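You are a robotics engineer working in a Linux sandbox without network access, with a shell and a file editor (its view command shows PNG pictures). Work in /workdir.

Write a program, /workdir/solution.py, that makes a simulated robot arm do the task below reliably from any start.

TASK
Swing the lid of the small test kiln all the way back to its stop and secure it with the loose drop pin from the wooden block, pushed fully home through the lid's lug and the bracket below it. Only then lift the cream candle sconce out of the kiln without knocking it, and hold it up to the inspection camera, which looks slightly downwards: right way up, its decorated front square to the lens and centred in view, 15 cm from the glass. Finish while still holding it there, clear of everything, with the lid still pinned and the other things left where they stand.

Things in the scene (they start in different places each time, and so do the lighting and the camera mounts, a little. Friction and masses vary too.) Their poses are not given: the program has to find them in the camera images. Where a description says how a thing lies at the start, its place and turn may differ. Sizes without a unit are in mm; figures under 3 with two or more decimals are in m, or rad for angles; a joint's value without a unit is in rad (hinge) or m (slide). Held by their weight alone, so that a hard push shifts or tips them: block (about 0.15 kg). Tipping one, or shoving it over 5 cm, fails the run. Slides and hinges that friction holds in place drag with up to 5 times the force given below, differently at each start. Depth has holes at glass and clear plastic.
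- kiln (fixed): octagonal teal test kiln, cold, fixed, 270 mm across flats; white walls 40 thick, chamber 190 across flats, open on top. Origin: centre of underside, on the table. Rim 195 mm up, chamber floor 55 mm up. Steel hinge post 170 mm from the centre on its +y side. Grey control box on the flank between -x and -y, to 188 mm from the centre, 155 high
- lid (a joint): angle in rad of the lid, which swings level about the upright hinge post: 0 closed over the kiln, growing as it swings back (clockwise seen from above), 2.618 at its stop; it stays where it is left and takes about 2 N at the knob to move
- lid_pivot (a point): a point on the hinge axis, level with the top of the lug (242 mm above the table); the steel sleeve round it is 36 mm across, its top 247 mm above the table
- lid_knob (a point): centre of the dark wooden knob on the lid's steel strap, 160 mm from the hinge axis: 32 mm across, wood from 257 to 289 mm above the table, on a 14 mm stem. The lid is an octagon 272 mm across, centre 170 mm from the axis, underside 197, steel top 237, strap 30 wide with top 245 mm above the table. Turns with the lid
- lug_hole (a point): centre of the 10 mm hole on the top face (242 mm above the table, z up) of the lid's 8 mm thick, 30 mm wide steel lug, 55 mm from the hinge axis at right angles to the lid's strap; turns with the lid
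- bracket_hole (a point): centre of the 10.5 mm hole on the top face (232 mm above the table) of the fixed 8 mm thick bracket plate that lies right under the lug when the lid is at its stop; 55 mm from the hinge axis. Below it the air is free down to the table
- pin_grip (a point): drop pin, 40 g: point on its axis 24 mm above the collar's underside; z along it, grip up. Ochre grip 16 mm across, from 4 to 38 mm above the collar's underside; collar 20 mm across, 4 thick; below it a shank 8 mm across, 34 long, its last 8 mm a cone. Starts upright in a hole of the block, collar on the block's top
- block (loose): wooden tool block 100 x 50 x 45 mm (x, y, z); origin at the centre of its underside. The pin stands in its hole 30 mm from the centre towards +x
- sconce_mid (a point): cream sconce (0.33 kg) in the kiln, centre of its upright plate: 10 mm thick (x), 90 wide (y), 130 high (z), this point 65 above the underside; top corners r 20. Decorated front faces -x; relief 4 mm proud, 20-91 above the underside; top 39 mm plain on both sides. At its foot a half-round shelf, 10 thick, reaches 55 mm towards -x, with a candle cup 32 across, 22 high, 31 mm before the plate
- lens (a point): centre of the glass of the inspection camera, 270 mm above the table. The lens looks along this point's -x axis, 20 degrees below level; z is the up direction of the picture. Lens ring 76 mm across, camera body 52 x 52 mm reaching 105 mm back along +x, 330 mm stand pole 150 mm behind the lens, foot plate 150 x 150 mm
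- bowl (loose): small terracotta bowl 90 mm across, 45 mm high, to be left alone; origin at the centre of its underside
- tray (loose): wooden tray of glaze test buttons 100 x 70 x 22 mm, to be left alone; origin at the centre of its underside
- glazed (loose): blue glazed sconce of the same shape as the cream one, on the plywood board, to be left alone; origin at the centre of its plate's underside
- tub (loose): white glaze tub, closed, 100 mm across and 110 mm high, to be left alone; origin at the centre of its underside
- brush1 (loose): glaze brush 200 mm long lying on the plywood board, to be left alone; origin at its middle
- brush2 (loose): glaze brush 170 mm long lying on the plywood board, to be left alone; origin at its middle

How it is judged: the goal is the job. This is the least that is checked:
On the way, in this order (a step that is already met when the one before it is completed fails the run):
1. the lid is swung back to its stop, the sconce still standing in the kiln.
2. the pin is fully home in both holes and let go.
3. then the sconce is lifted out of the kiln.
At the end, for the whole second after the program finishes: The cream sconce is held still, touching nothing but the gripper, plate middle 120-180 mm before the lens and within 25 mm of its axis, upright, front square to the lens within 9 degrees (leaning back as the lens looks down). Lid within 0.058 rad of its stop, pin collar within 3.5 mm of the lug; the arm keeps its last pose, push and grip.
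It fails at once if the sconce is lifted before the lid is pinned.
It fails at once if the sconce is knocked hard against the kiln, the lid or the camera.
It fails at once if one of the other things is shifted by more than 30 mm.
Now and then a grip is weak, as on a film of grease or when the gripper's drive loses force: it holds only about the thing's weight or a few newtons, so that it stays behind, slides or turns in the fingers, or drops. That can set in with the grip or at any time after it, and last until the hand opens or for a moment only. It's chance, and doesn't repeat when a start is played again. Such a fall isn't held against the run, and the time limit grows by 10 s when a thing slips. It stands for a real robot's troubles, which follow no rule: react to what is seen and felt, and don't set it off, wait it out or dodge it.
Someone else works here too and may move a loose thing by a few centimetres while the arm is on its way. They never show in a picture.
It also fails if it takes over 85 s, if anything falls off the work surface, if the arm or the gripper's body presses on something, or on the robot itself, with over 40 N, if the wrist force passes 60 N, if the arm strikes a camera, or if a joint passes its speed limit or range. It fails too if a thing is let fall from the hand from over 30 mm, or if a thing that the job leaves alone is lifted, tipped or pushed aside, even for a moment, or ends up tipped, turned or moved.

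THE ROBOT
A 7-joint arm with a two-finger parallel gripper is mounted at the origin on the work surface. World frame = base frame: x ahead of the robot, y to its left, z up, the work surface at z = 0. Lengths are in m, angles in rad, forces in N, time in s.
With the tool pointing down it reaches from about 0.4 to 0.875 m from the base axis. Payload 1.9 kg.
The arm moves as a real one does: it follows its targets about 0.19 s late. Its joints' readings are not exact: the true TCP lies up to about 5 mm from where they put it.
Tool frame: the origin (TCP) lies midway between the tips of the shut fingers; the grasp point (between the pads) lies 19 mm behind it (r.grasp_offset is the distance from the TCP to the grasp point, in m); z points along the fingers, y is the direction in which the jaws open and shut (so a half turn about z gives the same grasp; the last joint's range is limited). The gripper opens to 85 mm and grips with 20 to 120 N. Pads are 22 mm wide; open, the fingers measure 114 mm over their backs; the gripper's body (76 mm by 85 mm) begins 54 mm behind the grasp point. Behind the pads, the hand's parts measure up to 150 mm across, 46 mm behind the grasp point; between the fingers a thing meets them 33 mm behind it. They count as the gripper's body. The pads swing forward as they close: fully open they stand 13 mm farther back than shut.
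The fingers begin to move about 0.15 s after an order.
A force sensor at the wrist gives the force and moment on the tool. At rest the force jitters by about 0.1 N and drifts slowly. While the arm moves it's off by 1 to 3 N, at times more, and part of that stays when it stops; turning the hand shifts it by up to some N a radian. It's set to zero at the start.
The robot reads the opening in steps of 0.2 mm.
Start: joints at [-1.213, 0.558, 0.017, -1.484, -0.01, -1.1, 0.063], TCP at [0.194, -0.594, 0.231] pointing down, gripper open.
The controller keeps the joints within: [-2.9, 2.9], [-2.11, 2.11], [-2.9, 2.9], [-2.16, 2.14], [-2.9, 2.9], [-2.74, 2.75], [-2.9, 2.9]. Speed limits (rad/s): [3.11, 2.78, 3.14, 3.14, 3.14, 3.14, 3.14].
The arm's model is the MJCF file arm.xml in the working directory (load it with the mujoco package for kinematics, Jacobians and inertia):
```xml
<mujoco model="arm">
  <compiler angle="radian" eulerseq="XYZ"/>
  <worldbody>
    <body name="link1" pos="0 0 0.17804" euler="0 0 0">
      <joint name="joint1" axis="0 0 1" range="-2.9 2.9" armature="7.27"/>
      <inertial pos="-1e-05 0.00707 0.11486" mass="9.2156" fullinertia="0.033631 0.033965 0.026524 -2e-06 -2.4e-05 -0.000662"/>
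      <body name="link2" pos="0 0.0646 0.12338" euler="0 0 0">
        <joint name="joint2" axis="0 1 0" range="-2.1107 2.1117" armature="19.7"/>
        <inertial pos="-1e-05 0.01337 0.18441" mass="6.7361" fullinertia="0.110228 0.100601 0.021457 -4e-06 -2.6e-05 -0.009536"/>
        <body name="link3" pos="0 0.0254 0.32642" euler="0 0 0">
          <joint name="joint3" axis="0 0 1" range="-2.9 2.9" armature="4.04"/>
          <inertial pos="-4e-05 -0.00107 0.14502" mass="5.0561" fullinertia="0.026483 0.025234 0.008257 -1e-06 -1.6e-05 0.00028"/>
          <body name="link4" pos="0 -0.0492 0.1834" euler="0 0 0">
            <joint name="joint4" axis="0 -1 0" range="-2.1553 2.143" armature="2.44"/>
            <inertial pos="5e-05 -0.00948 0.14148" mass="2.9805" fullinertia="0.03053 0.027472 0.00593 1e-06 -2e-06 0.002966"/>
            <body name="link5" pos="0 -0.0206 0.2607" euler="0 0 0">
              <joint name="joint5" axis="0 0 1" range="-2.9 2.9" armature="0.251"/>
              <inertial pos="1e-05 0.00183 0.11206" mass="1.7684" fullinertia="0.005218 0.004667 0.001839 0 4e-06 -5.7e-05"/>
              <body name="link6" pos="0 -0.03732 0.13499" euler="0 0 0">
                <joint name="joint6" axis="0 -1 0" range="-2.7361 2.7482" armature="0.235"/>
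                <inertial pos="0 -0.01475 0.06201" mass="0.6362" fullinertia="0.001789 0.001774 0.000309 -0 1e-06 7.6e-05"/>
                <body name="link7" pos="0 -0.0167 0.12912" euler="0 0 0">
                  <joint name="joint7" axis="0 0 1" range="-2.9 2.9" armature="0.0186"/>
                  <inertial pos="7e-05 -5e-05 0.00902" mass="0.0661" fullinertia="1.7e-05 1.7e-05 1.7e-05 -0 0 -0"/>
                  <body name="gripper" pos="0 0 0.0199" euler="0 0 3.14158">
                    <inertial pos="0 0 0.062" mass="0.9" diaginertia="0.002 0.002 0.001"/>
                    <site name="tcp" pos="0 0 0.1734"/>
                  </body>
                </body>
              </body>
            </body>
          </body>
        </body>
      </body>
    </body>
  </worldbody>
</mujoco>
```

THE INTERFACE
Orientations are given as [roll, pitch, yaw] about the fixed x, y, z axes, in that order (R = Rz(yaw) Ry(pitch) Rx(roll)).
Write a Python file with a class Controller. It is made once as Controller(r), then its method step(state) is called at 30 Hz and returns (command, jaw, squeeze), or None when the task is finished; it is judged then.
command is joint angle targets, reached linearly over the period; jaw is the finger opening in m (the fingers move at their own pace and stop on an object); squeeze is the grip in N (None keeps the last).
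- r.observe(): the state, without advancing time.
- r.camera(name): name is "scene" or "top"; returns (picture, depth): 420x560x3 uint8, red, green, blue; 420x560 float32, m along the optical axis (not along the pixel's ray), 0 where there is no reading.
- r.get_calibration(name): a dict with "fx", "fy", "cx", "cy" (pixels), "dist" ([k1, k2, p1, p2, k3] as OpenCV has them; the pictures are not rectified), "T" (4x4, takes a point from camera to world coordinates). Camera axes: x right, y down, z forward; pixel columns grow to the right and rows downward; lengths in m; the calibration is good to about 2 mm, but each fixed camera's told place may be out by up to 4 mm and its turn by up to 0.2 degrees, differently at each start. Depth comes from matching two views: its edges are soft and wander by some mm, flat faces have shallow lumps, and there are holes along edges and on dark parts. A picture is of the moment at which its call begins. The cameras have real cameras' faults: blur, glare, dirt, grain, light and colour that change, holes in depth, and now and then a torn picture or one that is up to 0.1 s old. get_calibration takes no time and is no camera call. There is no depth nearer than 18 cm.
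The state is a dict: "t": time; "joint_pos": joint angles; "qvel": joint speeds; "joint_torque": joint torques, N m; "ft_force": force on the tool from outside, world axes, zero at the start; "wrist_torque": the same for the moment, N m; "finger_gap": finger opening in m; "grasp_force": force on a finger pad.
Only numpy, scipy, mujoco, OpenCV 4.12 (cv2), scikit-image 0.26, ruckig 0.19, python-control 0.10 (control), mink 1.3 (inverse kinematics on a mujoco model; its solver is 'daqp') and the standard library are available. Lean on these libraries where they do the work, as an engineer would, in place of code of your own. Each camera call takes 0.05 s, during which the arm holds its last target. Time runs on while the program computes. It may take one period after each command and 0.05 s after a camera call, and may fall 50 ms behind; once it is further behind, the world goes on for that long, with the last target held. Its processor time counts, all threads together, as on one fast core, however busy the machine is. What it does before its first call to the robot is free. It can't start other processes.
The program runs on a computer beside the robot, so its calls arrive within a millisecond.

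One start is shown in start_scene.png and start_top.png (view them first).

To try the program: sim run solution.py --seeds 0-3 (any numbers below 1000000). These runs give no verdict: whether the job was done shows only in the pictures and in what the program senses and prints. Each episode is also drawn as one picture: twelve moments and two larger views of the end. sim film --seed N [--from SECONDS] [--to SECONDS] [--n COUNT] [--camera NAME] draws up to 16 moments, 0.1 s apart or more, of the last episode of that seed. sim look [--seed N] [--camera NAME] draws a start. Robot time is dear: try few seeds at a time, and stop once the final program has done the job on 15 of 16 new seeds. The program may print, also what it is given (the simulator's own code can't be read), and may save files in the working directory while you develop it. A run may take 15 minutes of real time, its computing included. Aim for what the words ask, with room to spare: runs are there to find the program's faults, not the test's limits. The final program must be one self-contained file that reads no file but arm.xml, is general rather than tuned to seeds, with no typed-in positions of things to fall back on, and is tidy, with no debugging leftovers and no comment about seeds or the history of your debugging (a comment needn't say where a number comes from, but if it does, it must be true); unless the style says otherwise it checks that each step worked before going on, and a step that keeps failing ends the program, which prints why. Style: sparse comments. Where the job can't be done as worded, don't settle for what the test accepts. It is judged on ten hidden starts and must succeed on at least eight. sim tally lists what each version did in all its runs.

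View /workdir/start_scene.png

View /workdir/start_top.png

```bash
cd /workdir; ls -la; sim --help; nproc; python -V; cat arm.xml | head -5
```

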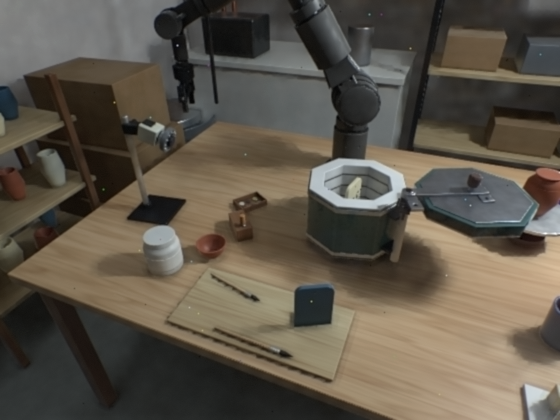

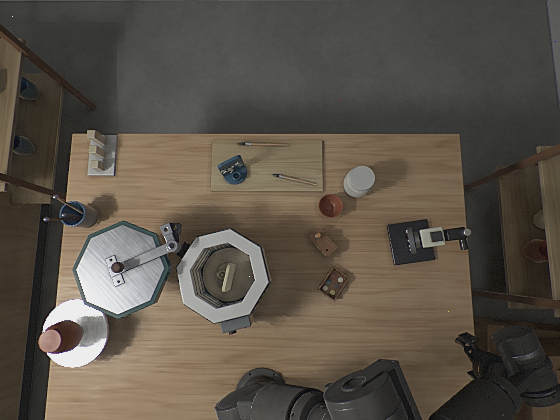

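```text
total 608
drwxr-xr-x  3 agent agent   4096 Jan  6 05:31 .
drwxr-xr-x 23 root  root    4096 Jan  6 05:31 ..
-rw-r--r--  1 agent agent   2421 Jan  1  1970 arm.xml
drwxr-xr-x  2 agent agent   4096 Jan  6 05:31 pics
-rw-r--r--  1 agent agent 266702 Jan  1  1970 start_scene.png
-rw-r--r--  1 agent agent 333782 Jan  1  1970 start_top.png
usage: sim [-h] {run,look,film,tally} ...

positional arguments:
  {run,look,film,tally}

options:
  -h, --help            show this help message and exit
4
Python 3.13.15
<mujoco model="arm">
  <compiler angle="radian" eulerseq="XYZ"/>
  <worldbody>
    <body name="link1" pos="0 0 0.17804" euler="0 0 0">
      <joint name="joint1" axis="0 0 1" range="-2.9 2.9" armature="7.27"/>
```

```bash
cd /workdir; for c in run look film tally; do sim $c --help; done; ls pics; sim look --seed 1; sim look --seed 2 --camera top; ls pics
```

```text
usage: sim run [-h] [--seeds SEEDS] [--film] program

positional arguments:
  program

options:
  -h, --help     show this help message and exit
  --seeds SEEDS
  --film
usage: sim look [-h] [--seed SEED] [--camera CAMERA]

options:
  -h, --help       show this help message and exit
  --seed SEED
  --camera CAMERA
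usage: sim film [-h] [--seed SEED] [--from START] [--to STOP] [--n N]
                [--camera CAMERA]

options:
  -h, --help       show this help message and exit
  --seed SEED
  --from START
  --to STOP
  --n N
  --camera CAMERA
usage: sim tally [-h] [program]

positional arguments:
  program

options:
  -h, --help  show this help message and exit
picture: /workdir/pics/look_1.png
picture: /workdir/pics/look_2.png
look_1.png
look_2.png
```

```bash
cd /workdir; mkdir -p data; cat > grab.py <<'E'
import numpy as np, pickle, time, os
class Controller:
    def __init__(s,r):
        s.r=r; d={}
        for n in ('scene','top'):
            d[n]=[r.camera(n) for _ in range(6)]
            d[n+'_cal']=r.get_calibration(n)
        d['state']=r.observe()
        k=len(os.listdir('/workdir/data'))
        pickle.dump(d,open(f'/workdir/data/g{k}.pkl','wb'))
        print(k,d['state'],d['scene_cal'],d['top_cal'],r.grasp_offset,[a for a in dir(r) if a[0]!='_'])
    def step(s,st): return None
E
sim run grab.py --seeds 0; ls data pics
```

View /workdir/pics/look_1.png

View /workdir/pics/look_2.png

```text
seed 0: ran (1.9 s)
  peaks (forces smoothed over 0.04 s; joint_speed as a share of its limit): {'wrist_N': 0.07, 'joint_speed': 0.0}
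  printed:
    0 {'t': 0.6, 'joint_pos': array([-1.21280222,  0.55746496,  0.01738471, -1.48483298, -0.01020504,
           -1.09958705,  0.06259711]), 'qvel': array([-1.45390276e-03, -1.29418628e-03,  4.27998704e-04, -4.77155768e-05,
            8.05063750e-04,  5.38401814e-04, -8.90204560e-04]), 'joint_torque': array([-6.86234120e-03, -7.17415051e+01, -2.40248172e+00,  1.49672921e+01,
           -7.21188834e-01, -2.31943399e-02,  5.14774582e-03]), 'ft_force': array([-0.13092388, -0.12207945, -0.0086777 ]), 'wrist_torque': array([-0.00078694,  0.00079475,  0.00135159]), 'grasp_force': 0.0, 'finger_gap': 0.085314} {'fx': 383.55333333333334, 'fy': 383.55333333333334, 'cx': 279.5, 'cy': 209.5, 'dist': array([-0.05,  0.06,  0.  ,  0.  ,  0.  ]), 'T': array([[-0.39667742,  0.54391692, -0.73946021,  1.3793643 ],
           [ 0.91793579,  0.24065005, -0.31540679,  0.27877111],
           [ 0.00639605, -0.80389174, -0.59474125,  0.78774247],
           [ 0.        ,  0.        ,  0.        ,  1.        ]])} {'fx': 361.74833333333333, 'fy': 361.74833333333333, 'cx': 279.5, 'cy': 209.5, 'dist': array([-0.,  0.,  0.,  0.,  0.]), 'T': array([[-0.00590321, -0.99020015,  0.13953071,  0.45722995],
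           [-0.99998051,  0.00556189, -0.00283607, -0.06422454],
           [ 0.00203222, -0.13954473, -0.99021368,  1.30231477],
           [ 0.        ,  0.        ,  0.        ,  1.        ]])} 0.0187 ['Unreachable', 'camera', 'get_calibration', 'grasp_offset', 'observe']
1 run
data:
g0.pkl

pics:
look_1.png
look_2.png
```

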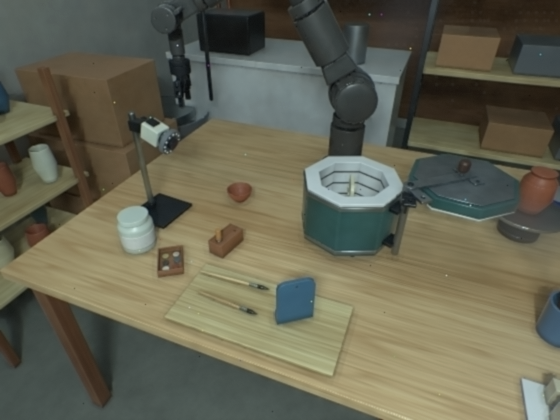

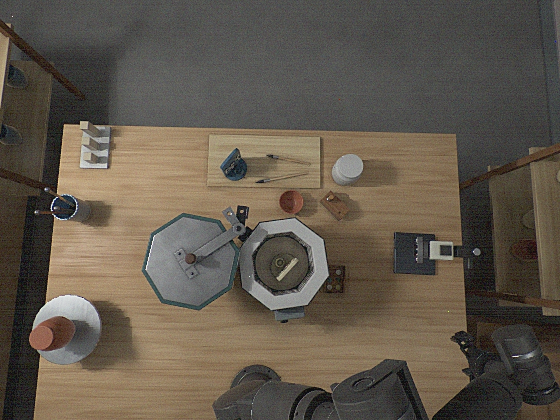

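```bash
cd /workdir; sed -i 's/print(k,.*/print(k)/' grab.py; for i in 1 2 3 4 5 6 7 8 9 10 11; do sim run grab.py --seeds $i | grep -v peaks | tr '\n' ' '; echo; done
cat > v.py <<'E'
import pickle,numpy as np,cv2
for n in ('top','scene'):
    ims=[]
    for k in range(12):
        d=pickle.load(open(f'data/g{k}.pkl','rb'))
        im=np.median([a for a,b in d[n]],0).astype(np.uint8)
        ims.append(im[110:370,40:520] if n=='top' else im[80:340,80:560])
    cv2.imwrite(f'm_{n}.png',np.vstack([np.hstack(ims[i:i+3]) for i in range(0,12,3)])[...,::-1])
E
python v.py
```

View /workdir/m_top.png

View /workdir/m_scene.png

```text
seed 1: ran (1.9 s)   printed:     1 1 run 
seed 2: ran (1.9 s)   printed:     2 1 run 
seed 3: ran (1.9 s)   printed:     3 1 run 
seed 4: ran (1.9 s)   printed:     4 1 run 
seed 5: ran (1.9 s)   printed:     5 1 run 
seed 6: ran (1.9 s)   printed:     6 1 run 
seed 7: ran (1.9 s)   printed:     7 1 run 
seed 8: ran (1.9 s)   printed:     8 1 run 
seed 9: ran (1.9 s)   printed:     9 1 run 
seed 10: ran (1.9 s)   printed:     10 1 run 
seed 11: ran (1.9 s)   printed:     11 1 run
```

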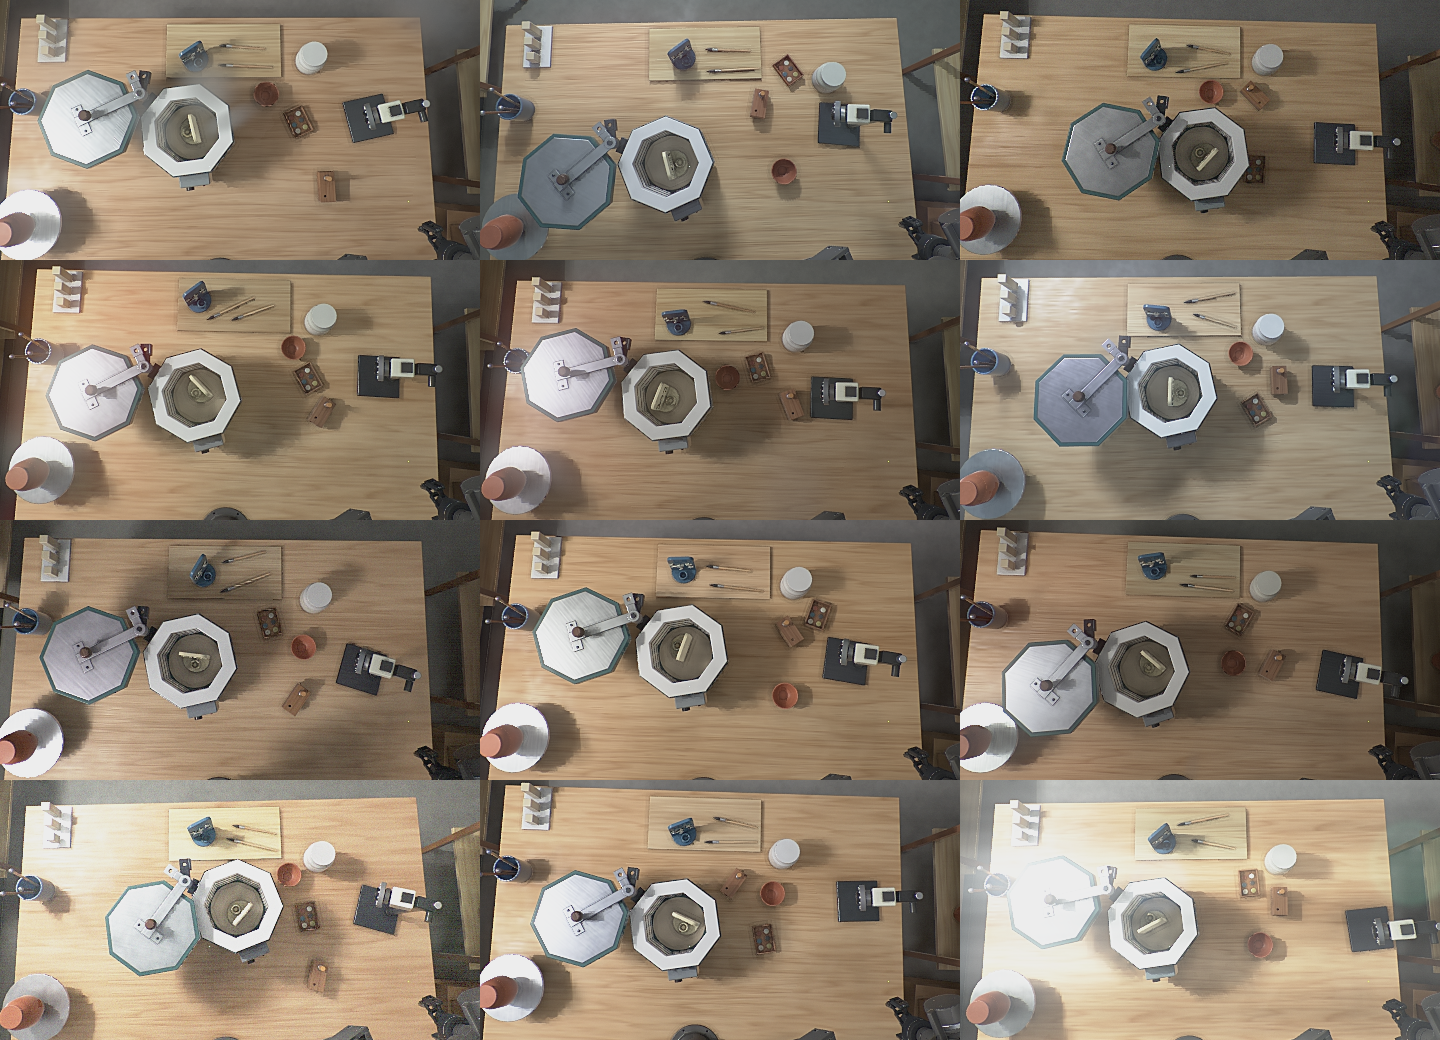

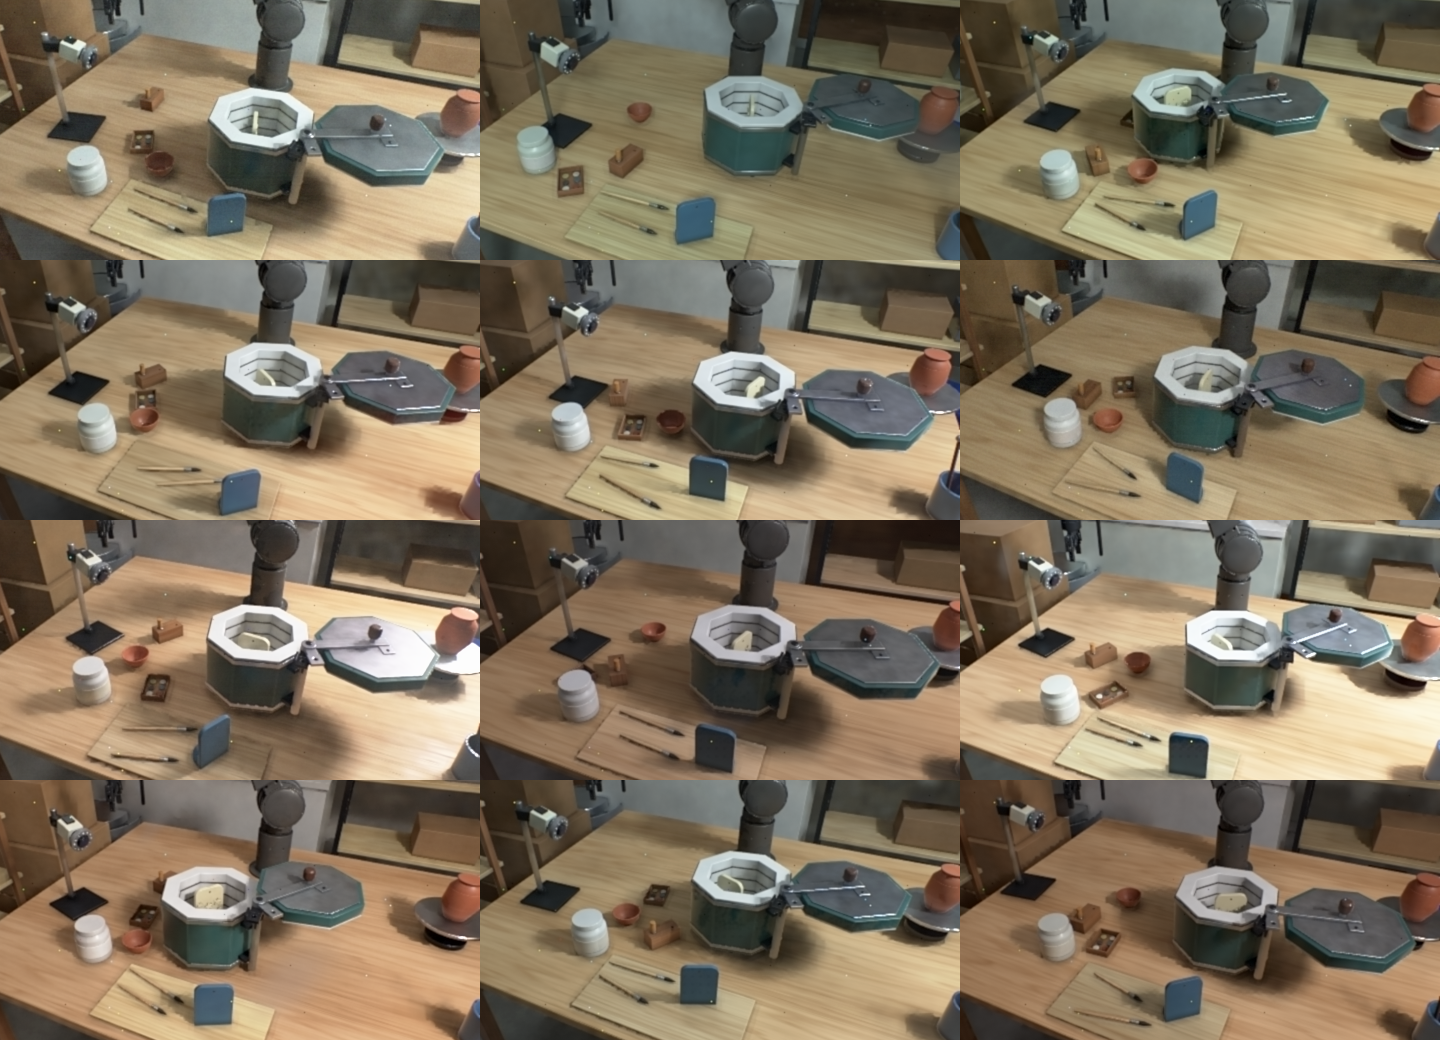

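```bash
cd /workdir; cat > u.py <<'E'
import pickle,numpy as np,cv2,warnings
warnings.simplefilter('ignore')
def load(k): return pickle.load(open(f'data/g{k}.pkl','rb'))
def cloud(d,n,nf=6):
    c=d[n+'_cal'];K=np.array([[c['fx'],0,c['cx']],[0,c['fy'],c['cy']],[0,0,1]])
    D=np.array([b for a,b in d[n][:nf]]);D[D==0]=np.nan;D=np.nanmedian(D,0)
    im=np.median([a for a,b in d[n][:nf]],0).astype(np.uint8)
    u,v=np.meshgrid(np.arange(560.),np.arange(420.))
    xy=cv2.undistortPoints(np.stack([u,v],-1).reshape(-1,1,2),K,c['dist']).reshape(420,560,2)
    P=np.dstack([xy,np.ones((420,560))])*D[...,None]
    return im,P@c['T'][:3,:3].T+c['T'][:3,3]
def col(z,a,b):
    o=cv2.applyColorMap(np.clip(np.nan_to_num((z-a)/(b-a))*255,0,255).astype(np.uint8),cv2.COLORMAP_TURBO);o[np.isnan(z)]=0;return o
E
cat > v.py <<'E'
from u import *
for k in (0,9):
  d=load(k);o=[]
  for n,sl in (('top',np.s_[160:330,70:500]),('scene',np.s_[100:270,100:530])):
    im,P=cloud(d,n)
    o+= [im[sl][...,::-1],col(P[...,2],-.01,.33)[sl]]
    D=np.array([b for a,b in d[n]]);D[D==0]=np.nan
    m=abs(P[...,2])<.008
    print(n,np.nanmedian(np.nanstd(D,0)[m]),P[...,2][m].mean(),P[...,2][m].std())
  cv2.imwrite(f'a{k}.png',cv2.resize(np.vstack(o),None,fx=3,fy=3,interpolation=cv2.INTER_NEAREST))
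E
python v.py
```

View /workdir/a0.png

View /workdir/a9.png

```text
top 0.0028694635 0.0035898077689758335 0.0021060217773807427
scene 0.001973652 0.0049323639671747885 0.0023227824952138784
top 0.0029287948 0.005891714280293789 0.0016620042913802783
scene 0.0020042586 -0.0008580783109173139 0.0028817603650264567
```

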